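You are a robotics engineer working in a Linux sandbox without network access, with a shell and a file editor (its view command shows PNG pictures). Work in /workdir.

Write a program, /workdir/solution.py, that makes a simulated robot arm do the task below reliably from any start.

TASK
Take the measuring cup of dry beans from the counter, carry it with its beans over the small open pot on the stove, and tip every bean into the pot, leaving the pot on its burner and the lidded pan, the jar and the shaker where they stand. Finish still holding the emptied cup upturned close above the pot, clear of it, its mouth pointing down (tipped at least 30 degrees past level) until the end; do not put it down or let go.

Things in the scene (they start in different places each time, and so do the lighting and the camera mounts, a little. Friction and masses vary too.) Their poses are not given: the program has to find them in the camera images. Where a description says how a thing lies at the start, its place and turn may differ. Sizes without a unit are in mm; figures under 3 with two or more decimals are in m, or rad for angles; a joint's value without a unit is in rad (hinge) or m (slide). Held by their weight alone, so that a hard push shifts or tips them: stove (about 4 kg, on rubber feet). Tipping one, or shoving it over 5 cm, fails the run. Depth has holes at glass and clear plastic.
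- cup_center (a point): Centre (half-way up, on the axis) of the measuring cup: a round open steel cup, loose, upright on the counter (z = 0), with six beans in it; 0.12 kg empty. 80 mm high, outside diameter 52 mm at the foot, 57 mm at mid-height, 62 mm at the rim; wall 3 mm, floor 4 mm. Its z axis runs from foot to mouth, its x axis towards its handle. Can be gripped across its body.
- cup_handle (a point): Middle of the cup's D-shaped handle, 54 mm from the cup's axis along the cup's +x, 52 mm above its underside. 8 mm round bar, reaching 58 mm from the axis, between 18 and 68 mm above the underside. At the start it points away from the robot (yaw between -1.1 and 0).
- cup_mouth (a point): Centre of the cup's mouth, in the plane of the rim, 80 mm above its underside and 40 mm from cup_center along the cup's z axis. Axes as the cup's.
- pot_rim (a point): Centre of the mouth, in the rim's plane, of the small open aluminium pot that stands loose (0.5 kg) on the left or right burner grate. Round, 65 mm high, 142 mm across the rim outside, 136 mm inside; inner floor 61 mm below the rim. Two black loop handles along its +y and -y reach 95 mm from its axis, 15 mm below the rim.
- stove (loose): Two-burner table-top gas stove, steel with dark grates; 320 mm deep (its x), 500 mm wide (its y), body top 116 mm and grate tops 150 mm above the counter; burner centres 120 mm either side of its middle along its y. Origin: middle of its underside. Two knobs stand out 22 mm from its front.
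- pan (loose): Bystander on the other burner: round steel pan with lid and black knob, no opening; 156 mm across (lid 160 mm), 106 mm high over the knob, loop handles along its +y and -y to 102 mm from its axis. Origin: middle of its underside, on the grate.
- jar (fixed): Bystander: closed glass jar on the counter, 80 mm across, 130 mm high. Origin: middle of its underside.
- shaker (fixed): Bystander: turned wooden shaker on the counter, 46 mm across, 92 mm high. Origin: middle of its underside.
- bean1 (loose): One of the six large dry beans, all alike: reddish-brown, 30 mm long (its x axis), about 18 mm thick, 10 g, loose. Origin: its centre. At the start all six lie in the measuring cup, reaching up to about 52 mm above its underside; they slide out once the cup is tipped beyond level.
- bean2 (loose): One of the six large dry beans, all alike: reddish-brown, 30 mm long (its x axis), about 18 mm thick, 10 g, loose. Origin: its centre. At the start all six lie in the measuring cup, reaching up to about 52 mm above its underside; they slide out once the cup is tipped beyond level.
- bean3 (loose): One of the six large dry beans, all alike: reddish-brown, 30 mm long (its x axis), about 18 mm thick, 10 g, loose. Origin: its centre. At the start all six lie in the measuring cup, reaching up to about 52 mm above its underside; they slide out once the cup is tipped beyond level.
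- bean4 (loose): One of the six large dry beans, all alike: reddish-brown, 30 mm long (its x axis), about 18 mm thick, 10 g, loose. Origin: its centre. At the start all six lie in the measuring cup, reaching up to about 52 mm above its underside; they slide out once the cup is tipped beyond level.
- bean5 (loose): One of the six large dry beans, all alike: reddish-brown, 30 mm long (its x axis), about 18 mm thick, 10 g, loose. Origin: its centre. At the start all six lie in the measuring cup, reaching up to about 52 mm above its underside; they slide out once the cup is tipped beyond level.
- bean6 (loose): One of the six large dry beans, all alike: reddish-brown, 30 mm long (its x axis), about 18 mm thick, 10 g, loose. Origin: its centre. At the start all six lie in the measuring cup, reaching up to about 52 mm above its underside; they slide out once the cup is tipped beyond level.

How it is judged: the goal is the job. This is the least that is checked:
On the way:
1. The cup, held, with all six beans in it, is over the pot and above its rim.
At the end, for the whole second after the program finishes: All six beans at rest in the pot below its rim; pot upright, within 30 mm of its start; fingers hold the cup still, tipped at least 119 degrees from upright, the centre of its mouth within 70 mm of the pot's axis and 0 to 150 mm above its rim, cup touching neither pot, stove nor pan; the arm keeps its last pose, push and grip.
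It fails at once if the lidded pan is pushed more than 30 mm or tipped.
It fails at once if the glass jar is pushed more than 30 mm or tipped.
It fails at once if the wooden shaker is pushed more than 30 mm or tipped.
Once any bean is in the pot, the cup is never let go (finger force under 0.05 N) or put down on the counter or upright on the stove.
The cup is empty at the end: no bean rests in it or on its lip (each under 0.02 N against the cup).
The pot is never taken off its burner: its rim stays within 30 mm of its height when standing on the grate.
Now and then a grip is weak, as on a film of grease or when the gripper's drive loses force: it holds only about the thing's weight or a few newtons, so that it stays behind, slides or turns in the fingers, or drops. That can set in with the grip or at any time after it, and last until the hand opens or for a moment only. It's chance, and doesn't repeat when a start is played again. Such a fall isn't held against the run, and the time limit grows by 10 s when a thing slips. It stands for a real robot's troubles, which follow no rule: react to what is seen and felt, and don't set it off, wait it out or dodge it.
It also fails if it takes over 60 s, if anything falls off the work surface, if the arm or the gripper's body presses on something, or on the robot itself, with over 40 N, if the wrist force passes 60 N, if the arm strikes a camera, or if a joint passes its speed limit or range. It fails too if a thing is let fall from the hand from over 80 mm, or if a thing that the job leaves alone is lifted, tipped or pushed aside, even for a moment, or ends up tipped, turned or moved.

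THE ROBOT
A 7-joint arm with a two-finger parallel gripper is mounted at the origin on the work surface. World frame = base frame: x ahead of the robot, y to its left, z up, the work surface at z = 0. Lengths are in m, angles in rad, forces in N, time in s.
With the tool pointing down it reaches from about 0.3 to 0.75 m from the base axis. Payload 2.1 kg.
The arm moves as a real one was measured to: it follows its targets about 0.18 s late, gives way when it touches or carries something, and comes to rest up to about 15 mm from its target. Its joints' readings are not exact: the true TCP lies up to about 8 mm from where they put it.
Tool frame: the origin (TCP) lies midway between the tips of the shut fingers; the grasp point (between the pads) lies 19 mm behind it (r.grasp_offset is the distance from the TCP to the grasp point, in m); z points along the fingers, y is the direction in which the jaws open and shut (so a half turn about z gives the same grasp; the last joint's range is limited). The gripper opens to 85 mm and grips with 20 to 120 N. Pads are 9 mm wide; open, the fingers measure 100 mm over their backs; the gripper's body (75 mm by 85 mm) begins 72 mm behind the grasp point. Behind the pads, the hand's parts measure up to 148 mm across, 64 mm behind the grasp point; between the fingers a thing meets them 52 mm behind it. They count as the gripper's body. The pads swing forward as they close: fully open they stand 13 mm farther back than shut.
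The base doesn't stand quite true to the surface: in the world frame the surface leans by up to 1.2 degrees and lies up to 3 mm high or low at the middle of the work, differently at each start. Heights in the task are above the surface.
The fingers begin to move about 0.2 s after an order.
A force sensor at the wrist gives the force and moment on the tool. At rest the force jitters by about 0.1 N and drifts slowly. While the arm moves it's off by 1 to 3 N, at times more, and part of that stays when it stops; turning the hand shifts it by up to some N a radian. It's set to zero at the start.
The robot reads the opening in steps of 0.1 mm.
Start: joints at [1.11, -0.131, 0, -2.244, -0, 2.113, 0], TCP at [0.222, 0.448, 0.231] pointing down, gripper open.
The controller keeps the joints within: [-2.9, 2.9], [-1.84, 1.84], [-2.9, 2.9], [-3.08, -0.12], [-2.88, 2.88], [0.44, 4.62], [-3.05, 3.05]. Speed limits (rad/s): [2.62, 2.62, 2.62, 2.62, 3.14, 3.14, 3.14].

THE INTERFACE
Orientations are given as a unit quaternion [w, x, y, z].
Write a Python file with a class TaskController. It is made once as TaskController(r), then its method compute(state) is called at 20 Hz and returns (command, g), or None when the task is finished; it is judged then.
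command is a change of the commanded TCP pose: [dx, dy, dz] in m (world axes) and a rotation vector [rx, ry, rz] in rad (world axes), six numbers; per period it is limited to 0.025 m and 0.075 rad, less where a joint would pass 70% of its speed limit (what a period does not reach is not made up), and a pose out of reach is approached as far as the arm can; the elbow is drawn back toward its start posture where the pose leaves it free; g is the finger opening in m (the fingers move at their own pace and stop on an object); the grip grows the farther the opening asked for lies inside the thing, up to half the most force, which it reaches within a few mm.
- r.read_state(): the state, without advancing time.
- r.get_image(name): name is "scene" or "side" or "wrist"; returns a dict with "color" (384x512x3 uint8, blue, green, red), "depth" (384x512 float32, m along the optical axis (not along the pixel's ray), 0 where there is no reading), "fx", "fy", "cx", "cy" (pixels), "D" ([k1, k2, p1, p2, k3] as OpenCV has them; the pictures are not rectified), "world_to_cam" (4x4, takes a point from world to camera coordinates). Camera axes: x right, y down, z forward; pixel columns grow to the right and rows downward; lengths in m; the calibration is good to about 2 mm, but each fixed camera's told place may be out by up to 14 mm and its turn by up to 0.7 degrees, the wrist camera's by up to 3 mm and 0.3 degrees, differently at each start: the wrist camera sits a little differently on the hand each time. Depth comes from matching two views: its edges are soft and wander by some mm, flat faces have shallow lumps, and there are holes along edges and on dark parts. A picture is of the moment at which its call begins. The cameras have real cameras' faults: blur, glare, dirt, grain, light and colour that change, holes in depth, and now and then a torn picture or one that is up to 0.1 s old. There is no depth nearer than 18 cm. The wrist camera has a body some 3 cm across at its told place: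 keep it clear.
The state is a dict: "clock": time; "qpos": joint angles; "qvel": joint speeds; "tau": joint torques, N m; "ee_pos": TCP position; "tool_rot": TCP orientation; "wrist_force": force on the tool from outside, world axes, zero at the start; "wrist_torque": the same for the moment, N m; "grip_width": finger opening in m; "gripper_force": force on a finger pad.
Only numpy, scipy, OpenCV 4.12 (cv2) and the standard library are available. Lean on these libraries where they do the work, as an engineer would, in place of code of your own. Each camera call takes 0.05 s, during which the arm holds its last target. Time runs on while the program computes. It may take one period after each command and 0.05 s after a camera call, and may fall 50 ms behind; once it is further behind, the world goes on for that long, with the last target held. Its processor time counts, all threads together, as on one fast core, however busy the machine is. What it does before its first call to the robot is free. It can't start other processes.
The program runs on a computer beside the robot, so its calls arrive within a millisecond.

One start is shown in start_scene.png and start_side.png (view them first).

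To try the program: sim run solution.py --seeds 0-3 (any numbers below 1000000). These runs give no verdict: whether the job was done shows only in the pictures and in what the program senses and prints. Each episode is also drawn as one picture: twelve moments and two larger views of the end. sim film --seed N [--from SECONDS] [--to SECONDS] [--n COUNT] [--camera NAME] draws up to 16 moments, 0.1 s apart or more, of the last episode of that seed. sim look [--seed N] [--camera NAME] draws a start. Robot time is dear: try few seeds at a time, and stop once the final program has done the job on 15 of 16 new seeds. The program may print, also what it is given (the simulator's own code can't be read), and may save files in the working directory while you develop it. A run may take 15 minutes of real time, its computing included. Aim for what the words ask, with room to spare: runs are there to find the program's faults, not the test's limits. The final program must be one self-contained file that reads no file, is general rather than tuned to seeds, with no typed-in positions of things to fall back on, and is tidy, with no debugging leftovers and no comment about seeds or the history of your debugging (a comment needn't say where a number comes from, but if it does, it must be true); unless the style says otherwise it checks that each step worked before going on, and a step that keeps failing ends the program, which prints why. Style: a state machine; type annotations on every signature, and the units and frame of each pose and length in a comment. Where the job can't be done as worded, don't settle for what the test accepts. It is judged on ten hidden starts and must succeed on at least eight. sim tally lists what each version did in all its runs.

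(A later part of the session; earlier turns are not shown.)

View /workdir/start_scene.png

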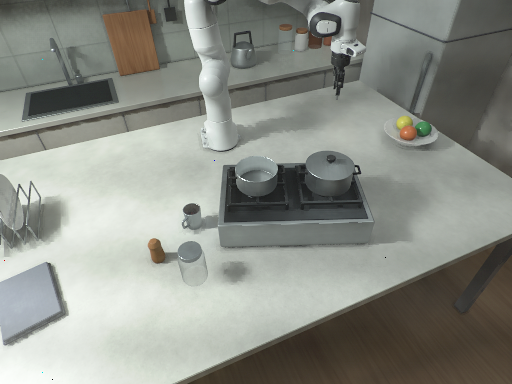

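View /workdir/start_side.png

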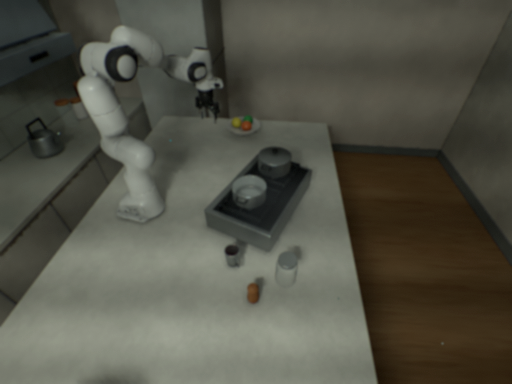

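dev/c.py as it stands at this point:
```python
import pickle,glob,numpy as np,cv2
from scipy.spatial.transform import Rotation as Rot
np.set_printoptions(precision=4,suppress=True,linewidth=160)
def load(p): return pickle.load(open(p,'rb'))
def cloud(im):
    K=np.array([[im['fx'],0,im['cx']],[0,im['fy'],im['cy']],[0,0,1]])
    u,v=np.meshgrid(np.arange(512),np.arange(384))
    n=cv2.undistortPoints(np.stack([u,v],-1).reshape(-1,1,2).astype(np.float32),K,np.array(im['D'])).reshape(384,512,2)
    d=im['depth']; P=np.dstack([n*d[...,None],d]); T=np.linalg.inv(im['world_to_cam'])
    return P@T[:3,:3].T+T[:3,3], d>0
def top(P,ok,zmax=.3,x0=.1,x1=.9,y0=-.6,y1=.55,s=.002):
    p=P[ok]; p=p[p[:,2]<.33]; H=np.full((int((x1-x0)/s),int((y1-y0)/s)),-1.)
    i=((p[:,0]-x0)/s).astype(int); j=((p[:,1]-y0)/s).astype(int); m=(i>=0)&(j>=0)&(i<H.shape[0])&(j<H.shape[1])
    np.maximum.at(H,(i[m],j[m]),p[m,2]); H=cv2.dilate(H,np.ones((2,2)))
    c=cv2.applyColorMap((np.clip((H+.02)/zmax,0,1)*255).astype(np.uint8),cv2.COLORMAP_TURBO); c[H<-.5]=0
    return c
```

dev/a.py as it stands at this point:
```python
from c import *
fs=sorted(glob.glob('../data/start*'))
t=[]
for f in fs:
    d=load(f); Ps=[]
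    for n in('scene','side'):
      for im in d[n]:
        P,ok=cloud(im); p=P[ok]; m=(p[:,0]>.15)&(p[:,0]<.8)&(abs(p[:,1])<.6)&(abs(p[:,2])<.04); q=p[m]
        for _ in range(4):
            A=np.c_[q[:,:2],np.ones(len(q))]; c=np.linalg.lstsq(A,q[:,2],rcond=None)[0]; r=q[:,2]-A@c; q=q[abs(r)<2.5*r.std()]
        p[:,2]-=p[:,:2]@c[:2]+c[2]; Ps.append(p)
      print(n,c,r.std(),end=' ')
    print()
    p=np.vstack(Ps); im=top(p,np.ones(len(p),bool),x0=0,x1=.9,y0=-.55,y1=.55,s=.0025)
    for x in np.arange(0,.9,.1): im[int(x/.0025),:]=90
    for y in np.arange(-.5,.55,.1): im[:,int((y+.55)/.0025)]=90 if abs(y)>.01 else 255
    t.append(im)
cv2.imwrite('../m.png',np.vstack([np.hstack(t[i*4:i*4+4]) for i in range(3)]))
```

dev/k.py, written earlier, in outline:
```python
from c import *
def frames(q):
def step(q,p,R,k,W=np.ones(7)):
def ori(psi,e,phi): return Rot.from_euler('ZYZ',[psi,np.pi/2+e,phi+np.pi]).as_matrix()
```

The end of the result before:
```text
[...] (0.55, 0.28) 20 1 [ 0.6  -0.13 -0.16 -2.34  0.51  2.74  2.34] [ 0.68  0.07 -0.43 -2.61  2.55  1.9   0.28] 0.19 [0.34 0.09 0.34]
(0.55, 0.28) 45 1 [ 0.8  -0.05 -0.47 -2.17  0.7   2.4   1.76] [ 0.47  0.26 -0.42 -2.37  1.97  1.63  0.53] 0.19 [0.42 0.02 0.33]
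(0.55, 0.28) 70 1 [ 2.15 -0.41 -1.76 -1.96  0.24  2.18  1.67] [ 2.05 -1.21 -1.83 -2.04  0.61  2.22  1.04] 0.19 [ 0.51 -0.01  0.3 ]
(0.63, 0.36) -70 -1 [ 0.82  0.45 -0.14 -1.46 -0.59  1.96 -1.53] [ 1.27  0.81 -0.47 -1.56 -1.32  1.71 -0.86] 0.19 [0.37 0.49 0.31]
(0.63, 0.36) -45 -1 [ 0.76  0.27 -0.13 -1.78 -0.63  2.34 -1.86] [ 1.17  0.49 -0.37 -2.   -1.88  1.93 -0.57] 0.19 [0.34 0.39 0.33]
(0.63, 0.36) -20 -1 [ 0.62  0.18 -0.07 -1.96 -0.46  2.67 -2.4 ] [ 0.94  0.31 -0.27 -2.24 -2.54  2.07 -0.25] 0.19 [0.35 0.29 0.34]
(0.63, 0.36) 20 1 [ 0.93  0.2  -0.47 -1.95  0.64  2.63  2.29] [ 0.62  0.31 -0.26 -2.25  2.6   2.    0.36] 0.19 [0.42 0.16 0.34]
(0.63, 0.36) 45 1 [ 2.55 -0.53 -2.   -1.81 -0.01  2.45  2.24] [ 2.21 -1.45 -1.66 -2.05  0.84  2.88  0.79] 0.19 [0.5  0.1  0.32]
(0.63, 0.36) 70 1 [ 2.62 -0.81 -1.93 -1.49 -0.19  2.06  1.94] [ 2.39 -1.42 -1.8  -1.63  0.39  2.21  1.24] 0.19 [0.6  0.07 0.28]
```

```bash
cd /workdir/dev; cat > p.py <<'E'
from c import *
from scipy.optimize import least_squares
_r={}
def rays(im):
    k=im['fx']
    if k not in _r:
        K=np.array([[im['fx'],0,im['cx']],[0,im['fy'],im['cy']],[0,0,1]])
        u,v=np.meshgrid(np.arange(512),np.arange(384))
        n=cv2.undistortPoints(np.stack([u,v],-1).reshape(-1,1,2).astype(np.float32),K,np.array(im['D'])).reshape(384,512,2)
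        _r[k]=np.dstack([n,np.ones((384,512),np.float32)])
    return _r[k]
def pts(im,jump=.03):
    d=im['depth'];k=np.ones((3,3),np.uint8)
    ok=(d>0)&(cv2.dilate(d,k)-cv2.erode(np.where(d>0,d,9).astype(np.float32),k)<jump*d)
    T=np.linalg.inv(im['world_to_cam']);p=(rays(im)[ok]*d[ok][:,None])@T[:3,:3].T+T[:3,3]
    return p[(p[:,0]>.15)&(p[:,0]<.9)&(abs(p[:,1])<.6)&(p[:,2]>-.06)&(p[:,2]<.3)]
def plane(p):
    q=p[p[:,2]<.05][::7];A=np.c_[q[:,:2],np.ones(len(q))];m=abs(q[:,2]-np.median(q[:,2]))<.02
    for t in(.012,.007,.005,.005):
        c=np.linalg.lstsq(A[m],q[m,2],rcond=None)[0];m=abs(q[:,2]-A@c)<t
    return c
S=.004
def occ(p):
    return (np.histogram2d(p[:,0],p[:,1],bins=(188,300),range=((.15,.15+188*S),(-.6,.6)))[0]>0).astype(np.float32)
def ann(a,b):
    n=int(b/S)+1;r=np.hypot(*np.mgrid[-n:n+1,-n:n+1])*S;k=((r>=a)&(r<=b)).astype(np.float32);return k/k.sum()
def ring(p,R,H):
    h=p[:,2];f=lambda m,a,b:cv2.filter2D(occ(p[m]),-1,ann(a,b),borderType=cv2.BORDER_CONSTANT)
    s=f((h>H-.022)&(h<H+.008),R-.007,R+.003)-f(h>H-.012,0,R*.55)-2*f(h>H+.02,0,R+.005)-f((h>H-.022)&(h<H+.008),R+.01,R+.018)
    i,j=np.unravel_index(s.argmax(),s.shape);b=s[i,j];s[max(i-12,0):i+12,max(j-12,0):j+12]=-1
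    return np.array([.15+(i+.5)*S,-.6+(j+.5)*S]),round(float(b),2),round(float(s.max()),2)
if __name__=='__main__':
  import time
  for f in sorted(glob.glob('../data/start*')):
    d=load(f)
    for n in('scene','side'):
        t=time.time();p=np.vstack([pts(im,.05) for im in d[n][:2]]);c=plane(p);p[:,2]-=p[:,:2]@c[:2]+c[2];p=p[p[:,2]>.02]
        print(n.ljust(6),ring(p,.0295,.08),ring(p,.0695,.215),round(time.time()-t,2))
E
python3 p.py
```

```text
scene  (array([ 0.308, -0.306]), 0.57, 0.14) (array([0.62 , 0.346]), 0.65, 0.11) 0.06
side   (array([ 0.312, -0.306]), 0.65, 0.13) (array([0.612, 0.346]), 0.37, 0.09) 0.05
scene  (array([ 0.56, -0.33]), 0.72, 0.15) (array([0.612, 0.354]), 0.62, 0.11) 0.04
side   (array([ 0.58, -0.33]), 0.63, 0.13) (array([0.624, 0.354]), 0.34, 0.1) 0.04
scene  (array([ 0.428, -0.19 ]), 0.68, 0.15) (array([0.6  , 0.282]), 0.6, 0.12) 0.04
side   (array([ 0.436, -0.186]), 0.61, 0.14) (array([0.612, 0.286]), 0.32, 0.1) 0.04
scene  (array([ 0.496, -0.174]), 0.55, 0.16) (array([0.572, 0.286]), 0.58, 0.12) 0.04
side   (array([ 0.5  , -0.174]), 0.62, 0.14) (array([0.572, 0.286]), 0.36, 0.09) 0.04
scene  (array([ 0.588, -0.234]), 0.7, 0.15) (array([0.652, 0.25 ]), 0.69, 0.11) 0.04
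side   (array([ 0.584, -0.238]), 0.59, 0.13) (array([0.648, 0.246]), 0.41, 0.1) 0.04
scene  (array([ 0.512, -0.29 ]), 0.77, 0.16) (array([ 0.62, -0.03]), 0.7, 0.1) 0.04
side   (array([ 0.512, -0.274]), 0.57, 0.13) (array([ 0.628, -0.018]), 0.47, 0.16) 0.03
scene  (array([ 0.532, -0.334]), 0.67, 0.13) (array([0.508, 0.094]), 0.65, 0.12) 0.04
side   (array([ 0.528, -0.322]), 0.59, 0.13) (array([0.5  , 0.102]), 0.46, 0.15) 0.03
scene  (array([ 0.428, -0.326]), 0.61, 0.16) (array([0.652, 0.29 ]), 0.62, 0.12) 0.04
side   (array([ 0.432, -0.334]), 0.64, 0.14) (array([0.648, 0.282]), 0.34, 0.09) 0.04
scene  (array([ 0.5  , -0.338]), 0.7, 0.15) (array([0.54 , 0.102]), 0.65, 0.14) 0.04
side   (array([ 0.488, -0.342]), 0.6, 0.16) (array([0.524, 0.094]), 0.37, 0.1) 0.03
scene  (array([ 0.572, -0.174]), 0.7, 0.13) (array([0.608, 0.346]), 0.57, 0.15) 0.04
side   (array([ 0.564, -0.17 ]), 0.58, 0.13) (array([0.6  , 0.346]), 0.26, 0.09) 0.03
scene  (array([ 0.536, -0.174]), 0.54, 0.1) (array([0.564, 0.122]), 0.59, 0.16) 0.04
side   (array([ 0.536, -0.166]), 0.6, 0.13) (array([0.564, 0.13 ]), 0.38, 0.14) 0.03
scene  (array([ 0.388, -0.39 ]), 0.69, 0.17) (array([ 0.484, -0.07 ]), 0.74, 0.09) 0.04
side   (array([ 0.404, -0.378]), 0.64, 0.13) (array([ 0.5  , -0.058]), 0.4, 0.13) 0.04
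```

```bash
cd /workdir; cat > dev/scout.py <<'E'
import pickle, numpy as np
from scipy.spatial.transform import Rotation as Rot
def ori(psi,e,phi): return Rot.from_euler('ZYZ',[psi,np.pi/2+e,phi+np.pi])
class TaskController:
    def __init__(s,r): s.r=r; s.g=.085; s.log=[]; s.im=[]; s.gen=None
    def snap(s,tag,n='wrist'): s.im.append((tag,s.st,s.r.get_image(n)))
    def go(s,w,T,hold=.5,shots=0):
        a=s.w;w=np.array(w,float);n=int(T*20)
        for i in range(1,n+1+int(hold*20)):
            u=min(i/n,1);u=u*u*(3-2*u);x=a+(w-a)*u;R=ori(*x[3:]);p=x[:3]+R.apply([0,0,.0187])
            c=np.r_[p-s.p,(R*s.R.inv()).as_rotvec()];s.p,s.R=p,R
            s.log.append((s.st,p,R.as_quat()))
            if shots and i%shots==0: s.snap('mv')
            yield c,s.g
        s.w=w
        print(round(s.st['clock'],1),'err',(s.st['ee_pos']-s.p).round(4),(Rot.from_quat(s.st['tool_rot'],scalar_first=True)*s.R.inv()).as_rotvec().round(3),s.st['qpos'].round(2),s.st['wrist_force'].round(1),s.st['grip_width'],s.st['gripper_force'])
    def main(s):
        r=np.radians;s.p=s.st['ee_pos'];s.R=Rot.from_quat(s.st['tool_rot'],scalar_first=True);s.w=np.r_[s.p+[0,0,.0187],1.11,np.pi/2,0]
        yield from s.go([.25,.44,.38,1.0,r(85),0],.9,0)
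        yield from s.go([.55,.31,.36,.5,r(80),0],1.3); s.snap('pot');s.snap('pot')
        yield from s.go([.45,0,.36,-.3,r(85),0],1.2,0)
        yield from s.go([.31,-.306,.24,-1.0,r(85),0],1.5); s.snap('cup');s.snap('cup')
        ps=-1.4;p=r(60);z=np.array([np.cos(ps)*np.cos(p),np.sin(ps)*np.cos(p),-np.sin(p)]);c=np.array([.31,-.306,.062])
        yield from s.go([*(c-.11*z),ps,p,0],1.3); s.snap('pre');s.snap('pre')
        yield from s.go([*c,ps,p,0],1.3); s.snap('at')
        s.g=.04
        yield from s.go([*c,ps,p,0],.5); s.snap('shut')
        yield from s.go([*c[:2],.33,ps,p,0],1.5,0,10); s.snap('up')
        ps=-.3
        yield from s.go([.45,0,.36,-.8,p,0],1.5,0,10)
        yield from s.go([.616,.346,.32,ps,p,0],1.8,.3,10)
        yield from s.go([.62,.344,.31,ps,r(65),-np.pi],2.5,0,10)
        yield from s.go([.645,.337,.285,ps,r(-10),-np.pi],3,1,6); s.snap('end');s.snap('end','scene');s.snap('end','side')
        pickle.dump((s.log,s.im),open('/workdir/data/scout.pkl','wb'))
    def compute(s,st):
        s.st=st
        if s.gen is None: s.gen=s.main()
        return next(s.gen,None)
E
sim run dev/scout.py --seeds 0-0; ls pics
```

```text
seed 0: ran (25.4 s)
  peaks (forces smoothed over 0.04 s; joint_speed as a share of its limit): {'wrist_N': 8.53, 'joint_speed': 0.53}
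  printed:
    0.9 err [-0.0034  0.0033 -0.0168] [0.006 0.005 0.029] [ 1.08 -0.25 -0.02 -2.1  -0.    1.94  0.03] [-0.1 -0.4  0.8] 0.084975 0.0
    2.7 err [-0.0034 -0.0052 -0.0027] [-0.014 -0.008 -0.015] [ 0.74  0.05 -0.22 -1.8  -0.01  2.03  0.03] [ 1.1 -0.3 -0. ] 0.084975 0.0
    4.0 err [0.0183 0.0173 0.0039] [ 0.009 -0.001  0.07 ] [ 0.36 -0.38 -0.27 -2.2  -0.13  1.92  0.37] [ 0.4 -2.6 -0.3] 0.084975 0.0
    6.0 err [-0.0014  0.0004  0.0024] [-0.008  0.011 -0.014] [-0.36 -0.41 -0.39 -2.53 -0.24  2.22  0.43] [ 1.6 -3.1  0.2] 0.084975 0.0
    7.9 err [ 0.0037  0.0015 -0.0053] [0.029 0.015 0.003] [-0.88 -0.47  0.32 -2.96 -0.64  2.78  1.4 ] [ 0.5 -3.5  0.8] 0.084975 0.0
    9.8 err [-0.0057  0.0061 -0.0005] [0.014 0.007 0.002] [-1.3  -0.    0.51 -2.73 -1.62  2.86  2.17] [ 0.4 -3.8  0.8] 0.084975 0.0
    10.8 err [-0.0037  0.0046  0.001 ] [0.011 0.004 0.002] [-1.15 -0.    0.36 -2.73 -1.62  2.86  2.17] [ 0.3 -3.4  0.6] 0.049131 61.369975791312754
    12.6 err [-0.0002 -0.0029 -0.0155] [-0.012 -0.001 -0.024] [-0.69 -0.66  0.07 -2.7  -0.48  2.37  1.09] [ 0.3 -3.2  0.5] 0.049131 61.42025357534294
    14.2 err [-0.0092 -0.0131 -0.0065] [-0.015 -0.011 -0.02 ] [-0.24 -0.68  0.37 -2.58 -0.25  2.26  1.04] [ 1.7 -1.8 -1. ] 0.049131 61.40180140006123
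    16.6 err [-0.0073 -0.0021 -0.0099] [ 0.015  0.015 -0.001] [ 0.19  0.24  0.48 -1.78 -0.65  2.21  1.29] [ 1.3 -1.7 -1.2] 0.049131 61.410792172537185
    19.3 err [-0.004  -0.0045 -0.0065] [ 0.15  -0.059 -0.326] [ 0.36  0.25  0.28 -1.74 -0.53  2.21 -1.59] [-2.8 -1.3 -3.1] 0.049131 61.340391901831026
    23.9 err [-0.0036 -0.0048 -0.0034] [ 0.267 -0.067  0.052] [ 1.08  0.51 -0.29 -2.02 -1.96  1.8  -0.24] [ 0.2 -2.  -3.7] 0.047585999999999996 57.221022109551996
seed 0 drawn, picture: /workdir/pics/film_13_0.png
1 run
film_13_0.png
look_1.png
look_10.png
look_2.png
look_3.png
look_4.png
look_5.png
look_6.png
look_7.png
look_8.png
look_9.png
```

View /workdir/pics/film_13_0.png

```bash
cd /workdir/dev; cat > a.py <<'E'
from c import *
log,ims=load('../data/scout.pkl')
print([(i,t,round(s['clock'],1)) for i,(t,s,_) in enumerate(ims)])
def dv(d): return cv2.applyColorMap((np.clip((d-.15)/.4,0,1)*255).astype(np.uint8),cv2.COLORMAP_TURBO)*(d>0)[...,None].astype(np.uint8)
I=[ims[i][2] for i in(0,2,4,7)]
cv2.imwrite('../m.png',np.vstack([np.hstack([i['color'] for i in I]),np.hstack([dv(i['depth']) for i in I])]))
I=[x[2]['color'] for x in ims[6:]]; I=I[:2]+I[2:-14:2][:8]+I[-14:]; I=[cv2.resize(i,(384,288)) for i in I]+[np.zeros((288,384,3),np.uint8)]*5
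cv2.imwrite('../m2.png',np.vstack([np.hstack(I[i*5:i*5+5]) for i in range(5)]))
E
python3 a.py
```

View /workdir/m.png

View /workdir/m2.png

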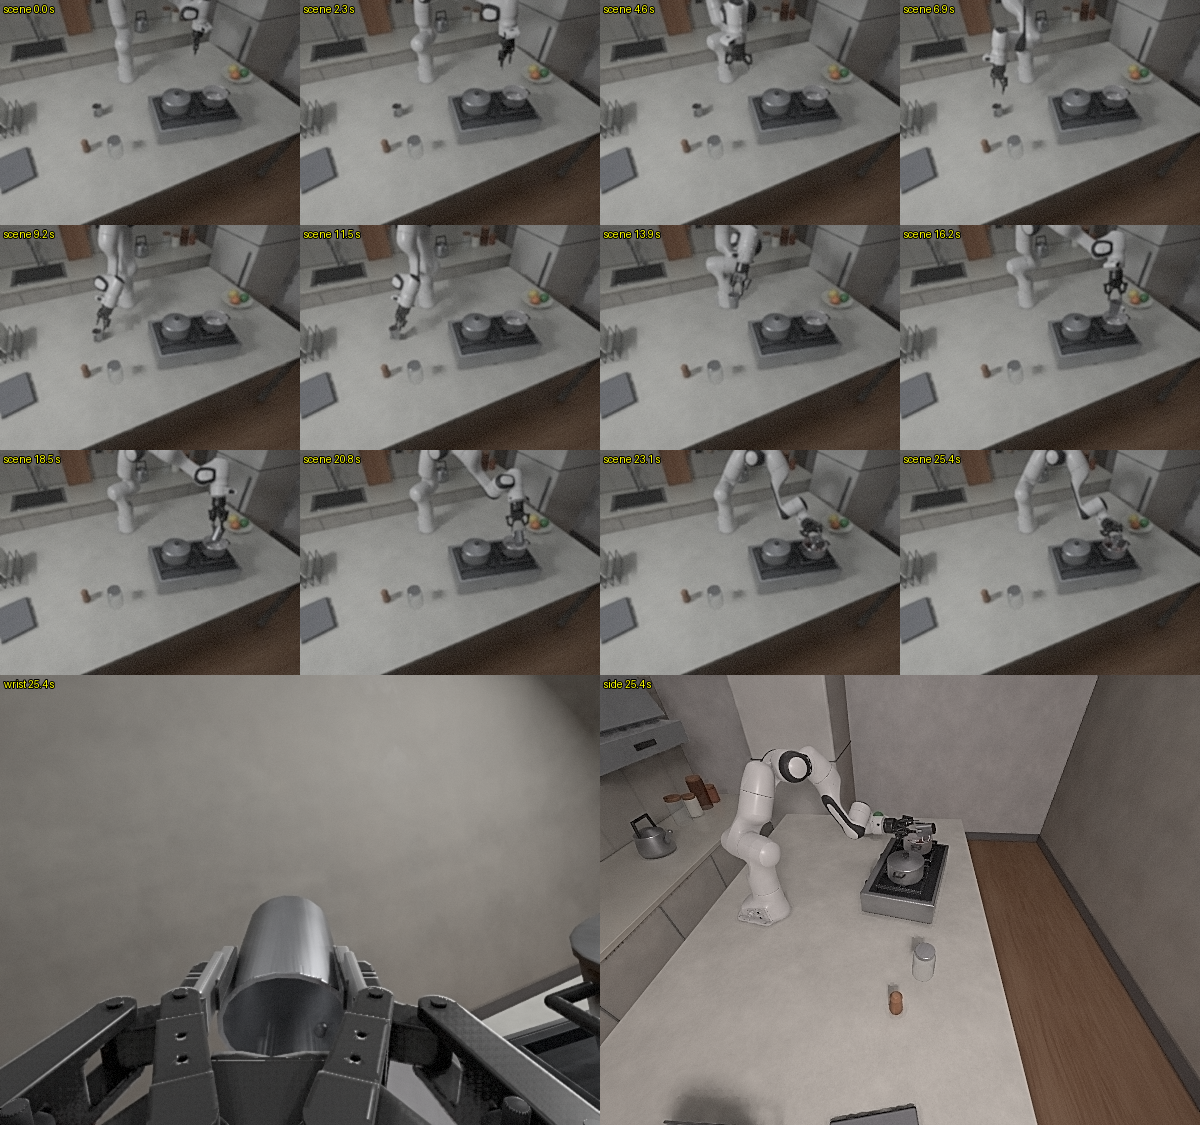

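```text
[(0, 'pot', 2.7), (1, 'pot', 2.7), (2, 'cup', 6.0), (3, 'cup', 6.0), (4, 'pre', 7.9), (5, 'pre', 7.9), (6, 'at', 9.8), (7, 'shut', 10.8), (8, 'mv', 11.3), (9, 'mv', 11.9), (10, 'mv', 12.4), (11, 'up', 12.6), (12, 'mv', 13.1), (13, 'mv', 13.6), (14, 'mv', 14.2), (15, 'mv', 14.7), (16, 'mv', 15.2), (17, 'mv', 15.8), (18, 'mv', 16.4), (19, 'mv', 17.0), (20, 'mv', 17.6), (21, 'mv', 18.1), (22, 'mv', 18.6), (23, 'mv', 19.2), (24, 'mv', 19.6), (25, 'mv', 19.9), (26, 'mv', 20.2), (27, 'mv', 20.6), (28, 'mv', 20.9), (29, 'mv', 21.3), (30, 'mv', 21.6), (31, 'mv', 22.0), (32, 'mv', 22.4), (33, 'mv', 22.7), (34, 'mv', 23.1), (35, 'mv', 23.4), (36, 'mv', 23.8), (37, 'end', 23.9), (38, 'end', 23.9), (39, 'end', 23.9)]
```

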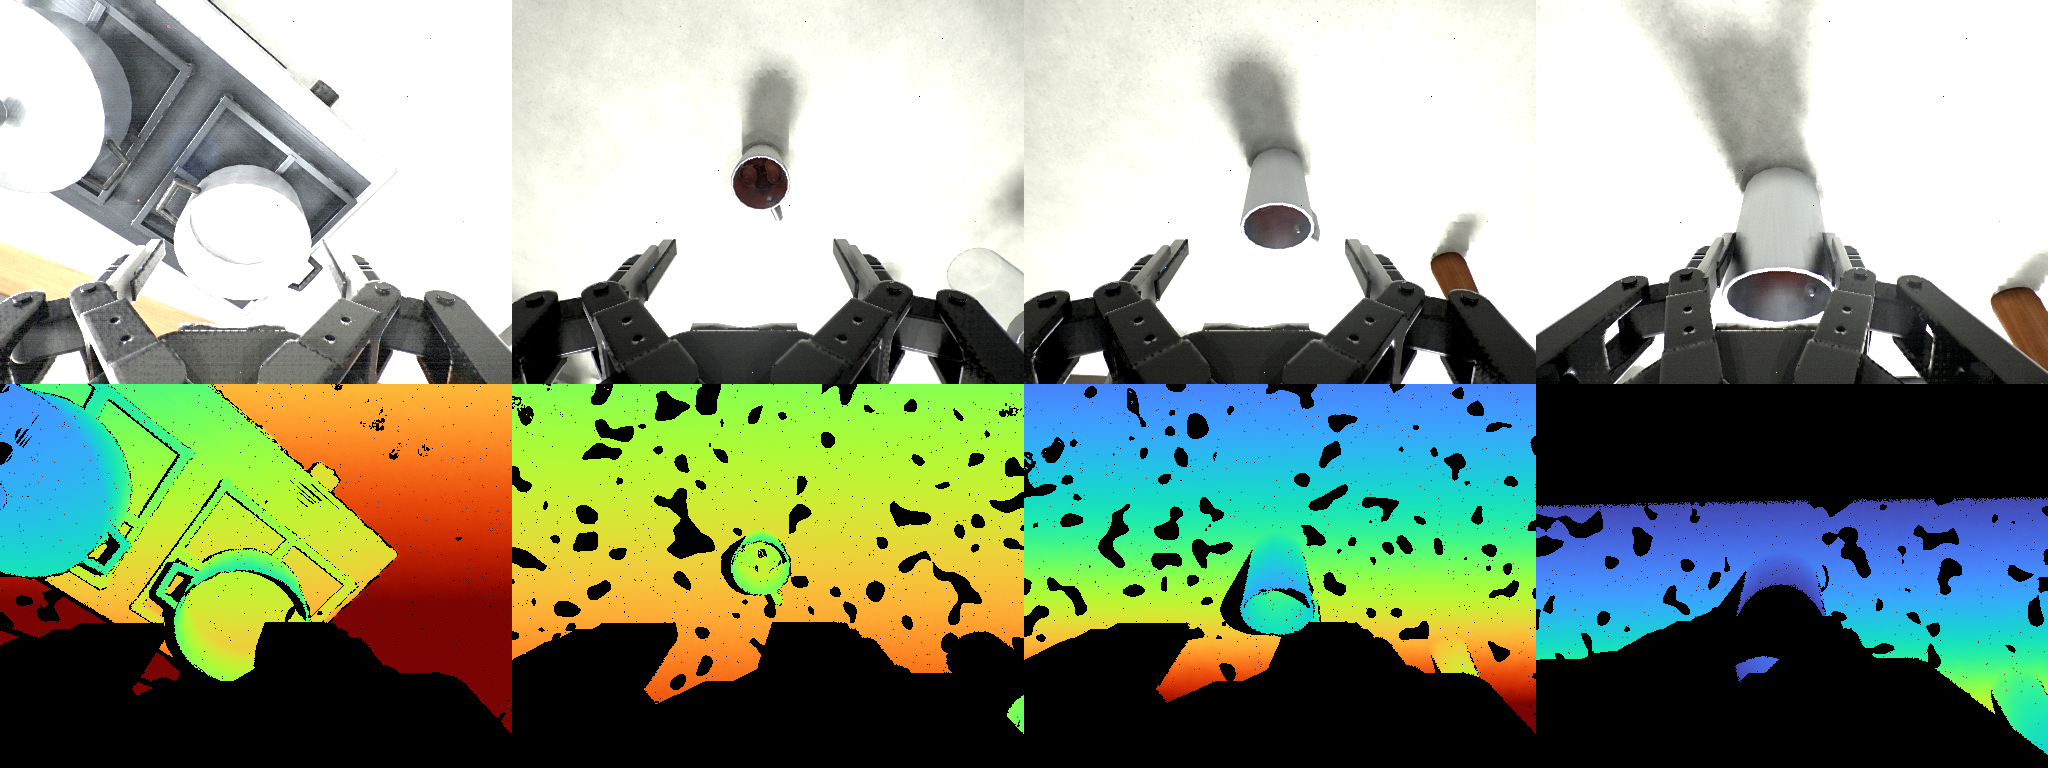

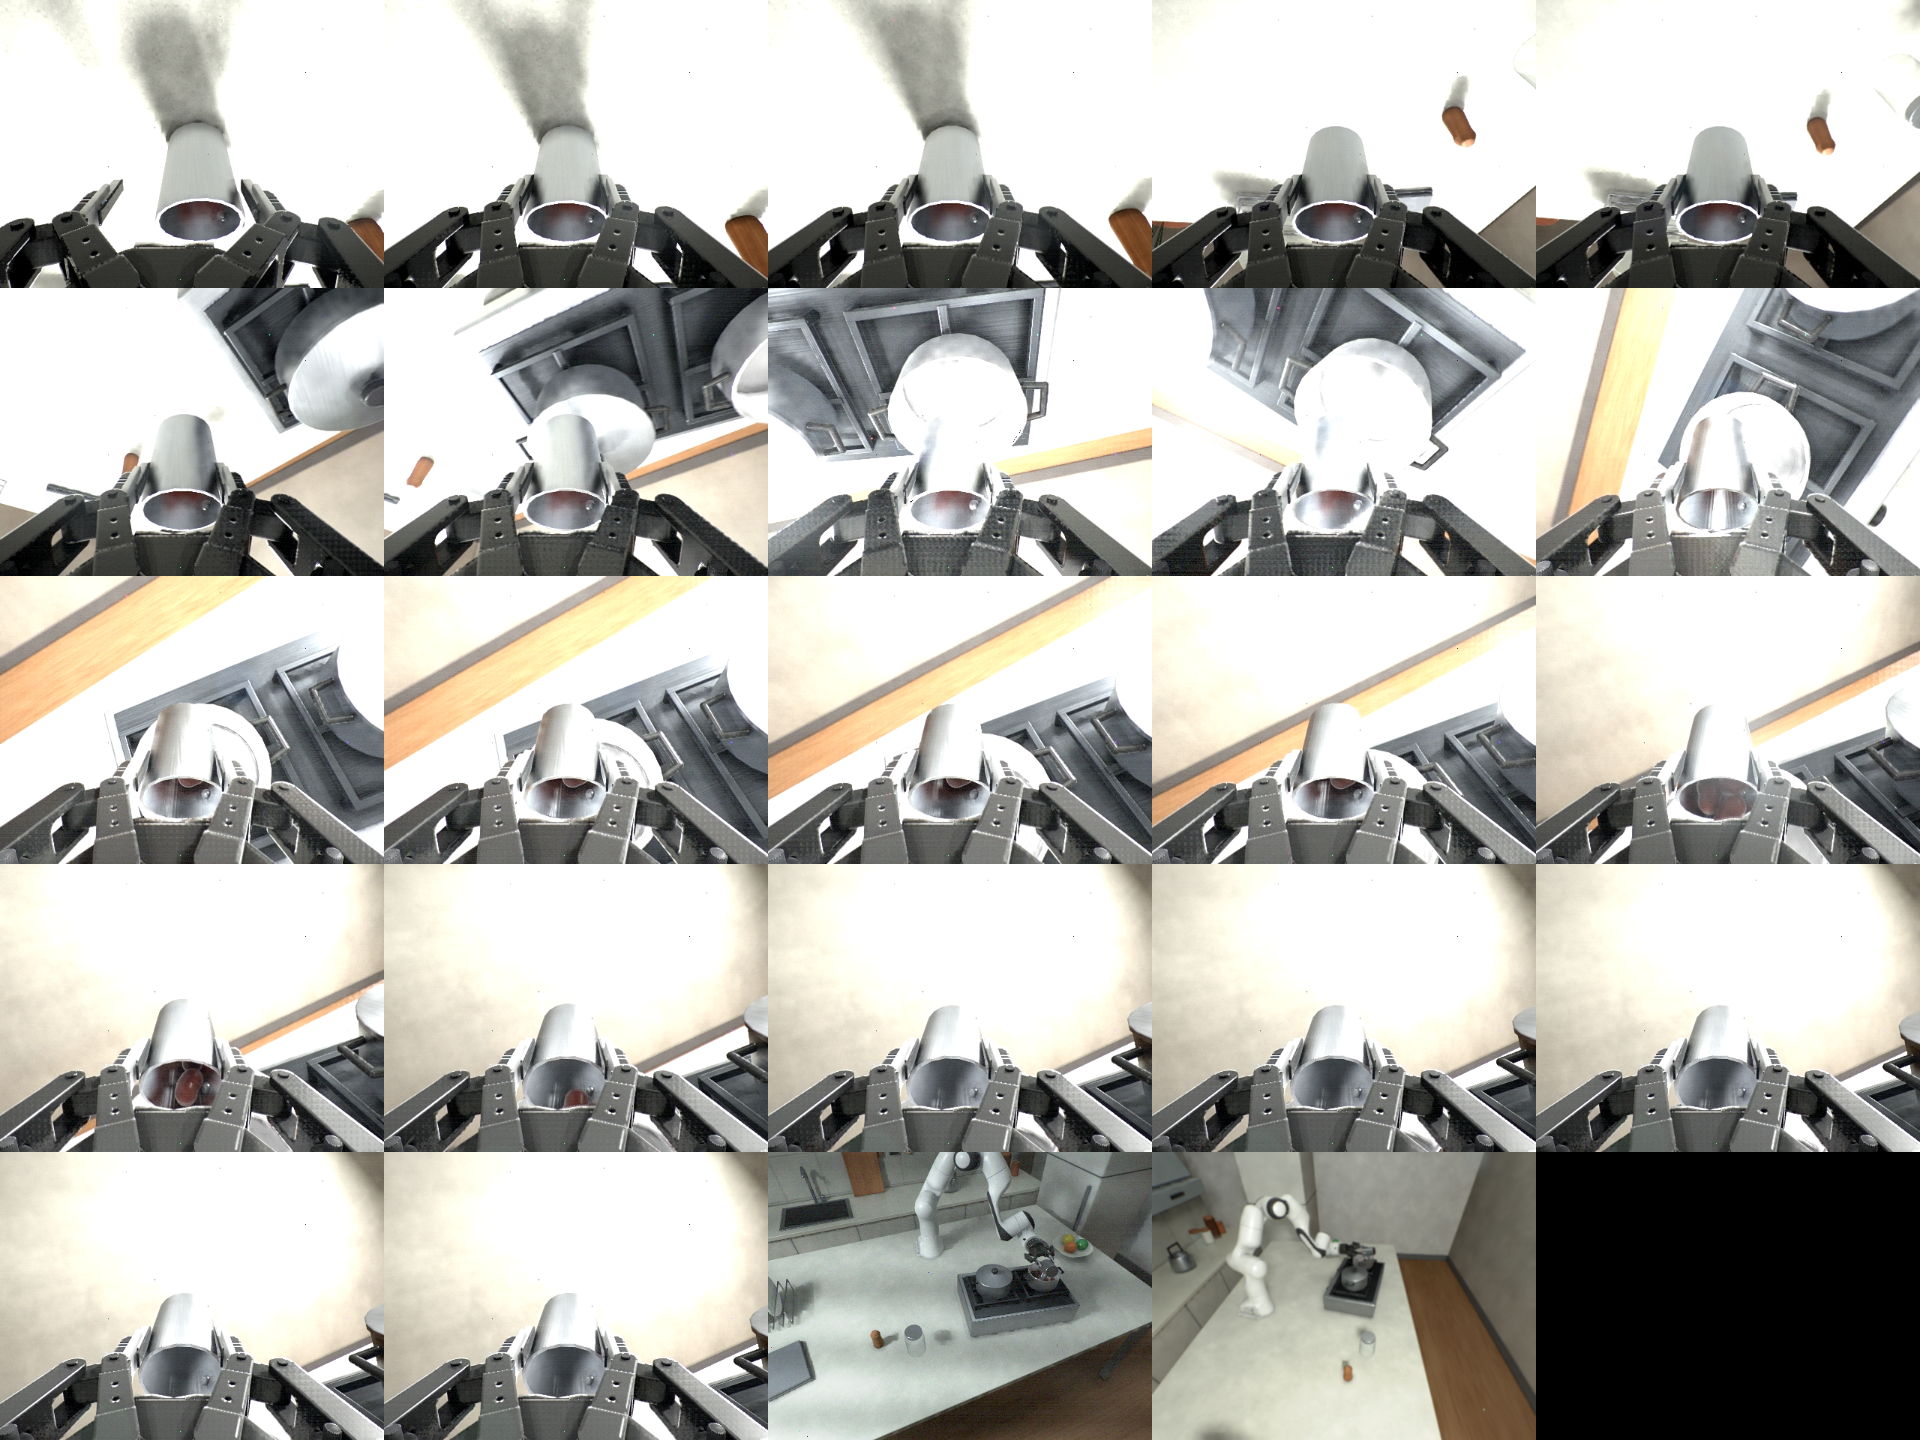

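```bash
cd /workdir/dev; cat > a.py <<'E'
from c import *
import k
log,ims=load('../data/scout.pkl')
for s,p,q in log:
    t=s['clock']
    if 9.7<t<10.9 or t>20.8: print(round(t,2),s['wrist_force'].round(1),s['wrist_torque'].round(2),round(s['grip_width'],4),round(s['gripper_force'],1),s['ee_pos'].round(3))
for kk in(.02,.05,.1,.2,.4):
    q=k.Q0.copy();E=[]
    for s,p,_ in log:
        q,_=k.step(q,s['ee_pos'],Rot.from_quat(s['tool_rot'],scalar_first=True).as_matrix(),kk);E.append(abs(q-s['qpos']).max())
    print(kk,np.array(E)[::25].round(2))
cv2.imwrite('../m.png',np.vstack([np.hstack([cv2.resize(ims[i][2]['color'][140:360,130:390],None,fx=2.6,fy=2.6,interpolation=cv2.INTER_CUBIC) for i in r]) for r in((6,7,11),(28,29,37))]))
E
python3 a.py
```

View /workdir/m.png

```text
9.75 [ 0.2 -4.3  0.9] [ 0.56 -0.01 -0.04] 0.085 0.0 [ 0.306 -0.309  0.045]
9.8 [ 0.4 -3.8  0.8] [ 0.56 -0.01 -0.04] 0.085 0.0 [ 0.306 -0.309  0.045]
9.9 [ 0.3 -3.8  1. ] [ 0.55 -0.01 -0.04] 0.085 0.0 [ 0.306 -0.309  0.045]
9.95 [ 0.4 -4.   1.3] [ 0.55 -0.01 -0.05] 0.085 0.0 [ 0.306 -0.309  0.045]
10.0 [ 0.5 -4.1  1.1] [ 0.55 -0.01 -0.04] 0.085 0.0 [ 0.306 -0.309  0.045]
10.05 [ 0.2 -4.1  1. ] [ 0.56 -0.   -0.04] 0.085 0.0 [ 0.306 -0.309  0.045]
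10.1 [ 1.  -4.1  1.6] [ 0.54 -0.32  0.12] 0.0791 0.8 [ 0.306 -0.309  0.045]
10.15 [ 0.7 -4.   0.7] [ 0.53 -0.01 -0.03] 0.0716 0.0 [ 0.307 -0.309  0.046]
10.2 [ 0.5 -4.1  0.8] [ 0.55 -0.05 -0.02] 0.0641 0.1 [ 0.307 -0.309  0.046]
10.25 [ 0.6 -3.8  1.4] [ 0.58 -0.12  0.02] 0.0566 0.2 [ 0.307 -0.309  0.046]
10.3 [ 0.4 -4.3  4.4] [ 0.21 -0.07 -0.07] 0.0499 50.1 [ 0.308 -0.31   0.047]
10.35 [ 1.  -4.5 -0.6] [ 0.76 -0.05  0.  ] 0.0491 61.4 [ 0.308 -0.311  0.047]
10.4 [ 0.4 -3.5  1.8] [ 0.42 -0.09 -0.03] 0.0491 61.4 [ 0.308 -0.31   0.047]
10.45 [ 0.3 -3.4  0.6] [ 0.62 -0.07 -0.02] 0.0491 61.3 [ 0.308 -0.311  0.047]
10.5 [ 0.6 -3.3  0.7] [ 0.69 -0.05 -0.01] 0.0491 61.3 [ 0.308 -0.311  0.047]
10.55 [ 0.4 -3.3  0.6] [ 0.66  0.01 -0.05] 0.0491 61.4 [ 0.308 -0.311  0.047]
10.6 [ 0.7 -3.3  0.9] [ 0.67 -0.02 -0.03] 0.0491 61.3 [ 0.308 -0.311  0.047]
10.65 [ 0.4 -3.4  0.7] [ 0.66 -0.   -0.04] 0.0491 61.4 [ 0.308 -0.311  0.047]
10.7 [ 0.5 -3.4  0.6] [ 0.67 -0.01 -0.03] 0.0491 61.4 [ 0.308 -0.311  0.047]
10.75 [ 0.1 -3.3  0.6] [ 0.66 -0.   -0.04] 0.0491 61.4 [ 0.308 -0.311  0.047]
10.8 [ 0.3 -3.4  0.5] [ 0.67 -0.   -0.05] 0.0491 61.4 [ 0.308 -0.311  0.047]
10.85 [ 0.3 -3.4  0.6] [ 0.67  0.01 -0.04] 0.0491 61.4 [ 0.308 -0.311  0.047]
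20.85 [-1.6 -1.8 -2.9] [ 0.39  1.49 -0.04] 0.0491 61.4 [0.646 0.341 0.278]
20.9 [-1.6 -1.6 -4. ] [ 0.4   1.5  -0.05] 0.0491 61.4 [0.647 0.341 0.278]
20.95 [-1.6 -1.5 -3.2] [ 0.43  1.52 -0.01] 0.0491 61.4 [0.648 0.341 0.278]
21.05 [-2.1 -1.8 -4.1] [ 0.4   1.59 -0.05] 0.0491 61.4 [0.649 0.34  0.278]
21.1 [-1.4 -1.3 -3.9] [ 0.46  1.71 -0.03] 0.0491 61.4 [0.648 0.34  0.277]
21.15 [-1.1 -1.3 -3.6] [ 0.46  1.71 -0.03] 0.0491 61.4 [0.648 0.339 0.277]
21.2 [-1.4 -1.6 -3. ] [ 0.46  1.69 -0.04] 0.0491 61.4 [0.648 0.338 0.278]
21.25 [-0.7 -1.7 -3.4] [ 0.44  1.7  -0.04] 0.0491 61.4 [0.649 0.337 0.279]
21.3 [-1.8 -0.9 -3.8] [ 0.47  1.72 -0.06] 0.0491 61.4 [0.649 0.336 0.279]
21.4 [-1.  -1.3 -4.3] [ 0.45  1.73 -0.08] 0.0491 61.4 [0.65  0.334 0.279]
21.45 [-1.4 -1.6 -4.3] [ 0.52  1.86 -0.04] 0.0491 61.4 [0.65  0.334 0.278]
21.5 [-1.2 -1.5 -4.3] [ 0.53  1.86 -0.03] 0.0491 61.4 [0.651 0.334 0.277]
21.55 [-1.7 -1.1 -3.7] [ 0.53  1.83 -0.02] 0.0491 61.4 [0.651 0.333 0.277]
21.6 [-0.7 -1.6 -3.5] [ 0.52  1.8  -0.02] 0.0491 61.4 [0.652 0.333 0.278]
21.65 [-1.  -1.  -3.7] [ 0.54  1.87 -0.05] 0.0491 61.4 [0.653 0.332 0.278]
21.75 [-0.6 -1.  -4.1] [ 0.51  1.81 -0.09] 0.0491 61.4 [0.655 0.331 0.278]
21.8 [-0.3 -1.9 -3.8] [ 0.51  1.81 -0.07] 0.0488 58.4 [0.655 0.331 0.277]
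21.85 [ 0.3 -2.1 -3. ] [ 0.49  1.74 -0.06] 0.0486 58.5 [0.656 0.331 0.276]
21.9 [-0.9 -1.6 -3.4] [ 0.54  1.83 -0.03] 0.0485 58.2 [0.656 0.33  0.277]
21.95 [-1.8 -0.9 -3.7] [0.64 1.99 0.06] 0.0485 58.4 [0.657 0.33  0.277]
22.0 [-1.7 -1.  -3.2] [0.59 1.9  0.03] 0.0485 58.2 [0.657 0.33  0.277]
22.1 [-1.3 -2.  -2.7] [ 0.49  1.64 -0.07] 0.0483 58.3 [0.658 0.33  0.278]
22.15 [-1.6 -0.7 -4. ] [0.59 1.88 0.11] 0.0481 58.2 [0.658 0.33  0.277]
22.2 [-0.4 -1.5 -4.1] [0.56 1.9  0.01] 0.048 58.0 [0.658 0.33  0.277]
22.25 [-2.  -1.1 -3.8] [0.64 2.   0.1 ] 0.0479 57.8 [0.658 0.33  0.277]
22.3 [-1.  -0.9 -3.6] [0.58 1.88 0.04] 0.0479 57.8 [0.658 0.329 0.277]
22.35 [-1.3 -0.7 -3.7] [0.58 1.87 0.07] 0.0479 57.7 [0.659 0.329 0.277]
22.45 [-0.8 -1.2 -3.5] [0.56 1.8  0.06] 0.0479 57.7 [0.659 0.328 0.277]
22.5 [-1.  -1.4 -3.3] [0.53 1.71 0.04] 0.0476 57.4 [0.659 0.328 0.276]
22.55 [-1.1 -1.6 -4.2] [0.57 1.85 0.03] 0.0476 57.2 [0.659 0.327 0.276]
22.6 [-1.4 -1.2 -3.5] [0.58 1.85 0.06] 0.0476 57.2 [0.659 0.327 0.276]
22.65 [-1.2 -1.6 -3.6] [0.58 1.84 0.05] 0.0476 57.2 [0.658 0.327 0.276]
22.7 [-0.8 -1.2 -3.8] [0.57 1.84 0.08] 0.0476 57.2 [0.658 0.327 0.276]
22.8 [-0.7 -1.  -3.7] [0.55 1.79 0.07] 0.0476 57.2 [0.658 0.326 0.276]
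22.85 [-0.7 -1.  -3.6] [0.56 1.8  0.06] 0.0476 57.3 [0.658 0.326 0.276]
22.9 [-1.  -1.2 -3.6] [0.56 1.84 0.02] 0.0476 57.3 [0.658 0.326 0.276]
22.95 [-1.1 -1.2 -3.6] [0.57 1.85 0.04] 0.0476 57.3 [0.658 0.326 0.276]
23.0 [-1.1 -1.7 -3.4] [0.57 1.83 0.03] 0.0476 57.3 [0.658 0.326 0.277]
23.05 [-1.4 -1.8 -3.1] [0.58 1.83 0.02] 0.0476 57.3 [0.658 0.326 0.277]
23.15 [-0.8 -1.4 -3.8] [0.55 1.82 0.01] 0.0476 57.2 [0.658 0.326 0.279]
23.2 [-1.5 -1.2 -3.6] [0.57 1.84 0.03] 0.0476 57.3 [0.658 0.327 0.279]
23.25 [-1.  -1.3 -3.5] [0.56 1.82 0.02] 0.0476 57.3 [0.658 0.327 0.28 ]
23.3 [-0.9 -1.2 -3.4] [0.57 1.83 0.04] 0.0476 57.3 [0.658 0.327 0.28 ]
23.35 [-0.7 -1.2 -3.7] [0.56 1.83 0.03] 0.0476 57.2 [0.658 0.327 0.281]
23.4 [-0.9 -1.5 -3.5] [0.56 1.82 0.02] 0.0476 57.2 [0.658 0.327 0.281]
23.5 [-0.8 -1.3 -3.5] [0.53 1.78 0.  ] 0.0476 57.2 [0.658 0.327 0.282]
23.55 [-0.5 -1.5 -3.3] [0.53 1.77 0.04] 0.0476 57.2 [0.658 0.327 0.282]
23.6 [-0.4 -1.7 -3.4] [0.53 1.75 0.  ] 0.0476 57.2 [0.658 0.327 0.283]
23.65 [-0.9 -2.2 -3.3] [ 0.51  1.72 -0.01] 0.0476 57.2 [0.658 0.327 0.283]
23.7 [-0.8 -2.  -2.9] [ 0.5   1.71 -0.02] 0.0476 57.2 [0.658 0.327 0.283]
23.75 [-0.8 -1.8 -3.4] [ 0.51  1.73 -0.03] 0.0476 57.2 [0.658 0.327 0.284]
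23.85 [-0.2 -1.7 -2.8] [ 0.44  1.56 -0.03] 0.0476 57.3 [0.659 0.327 0.284]
23.9 [ 0.  -2.  -3.4] [ 0.53  1.74 -0.05] 0.0476 57.2 [0.659 0.327 0.285]
0.02 [0.   0.01 0.07 0.18 0.28 0.39 0.59 1.01 1.06 0.94 0.6  0.51 0.53 0.45 0.36 0.23 0.22 0.13]
0.05 [0.   0.01 0.07 0.18 0.25 0.35 0.58 1.14 1.27 1.06 0.55 0.45 0.57 0.62 0.49 0.32 0.28 0.19]
0.1 [0.   0.01 0.06 0.17 0.23 0.33 0.61 1.28 1.36 1.06 0.48 0.43 0.66 0.72 0.52 0.33 0.28 0.22]
0.2 [0.   0.01 0.06 0.17 0.21 0.33 0.68 1.38 1.38 1.03 0.44 0.44 0.76 0.75 0.53 0.33 0.28 0.23]
0.4 [0.   0.01 0.06 0.16 0.19 0.33 0.73 1.44 1.38 0.98 0.44 0.46 0.81 0.76 0.53 0.33 0.28 0.24]
```

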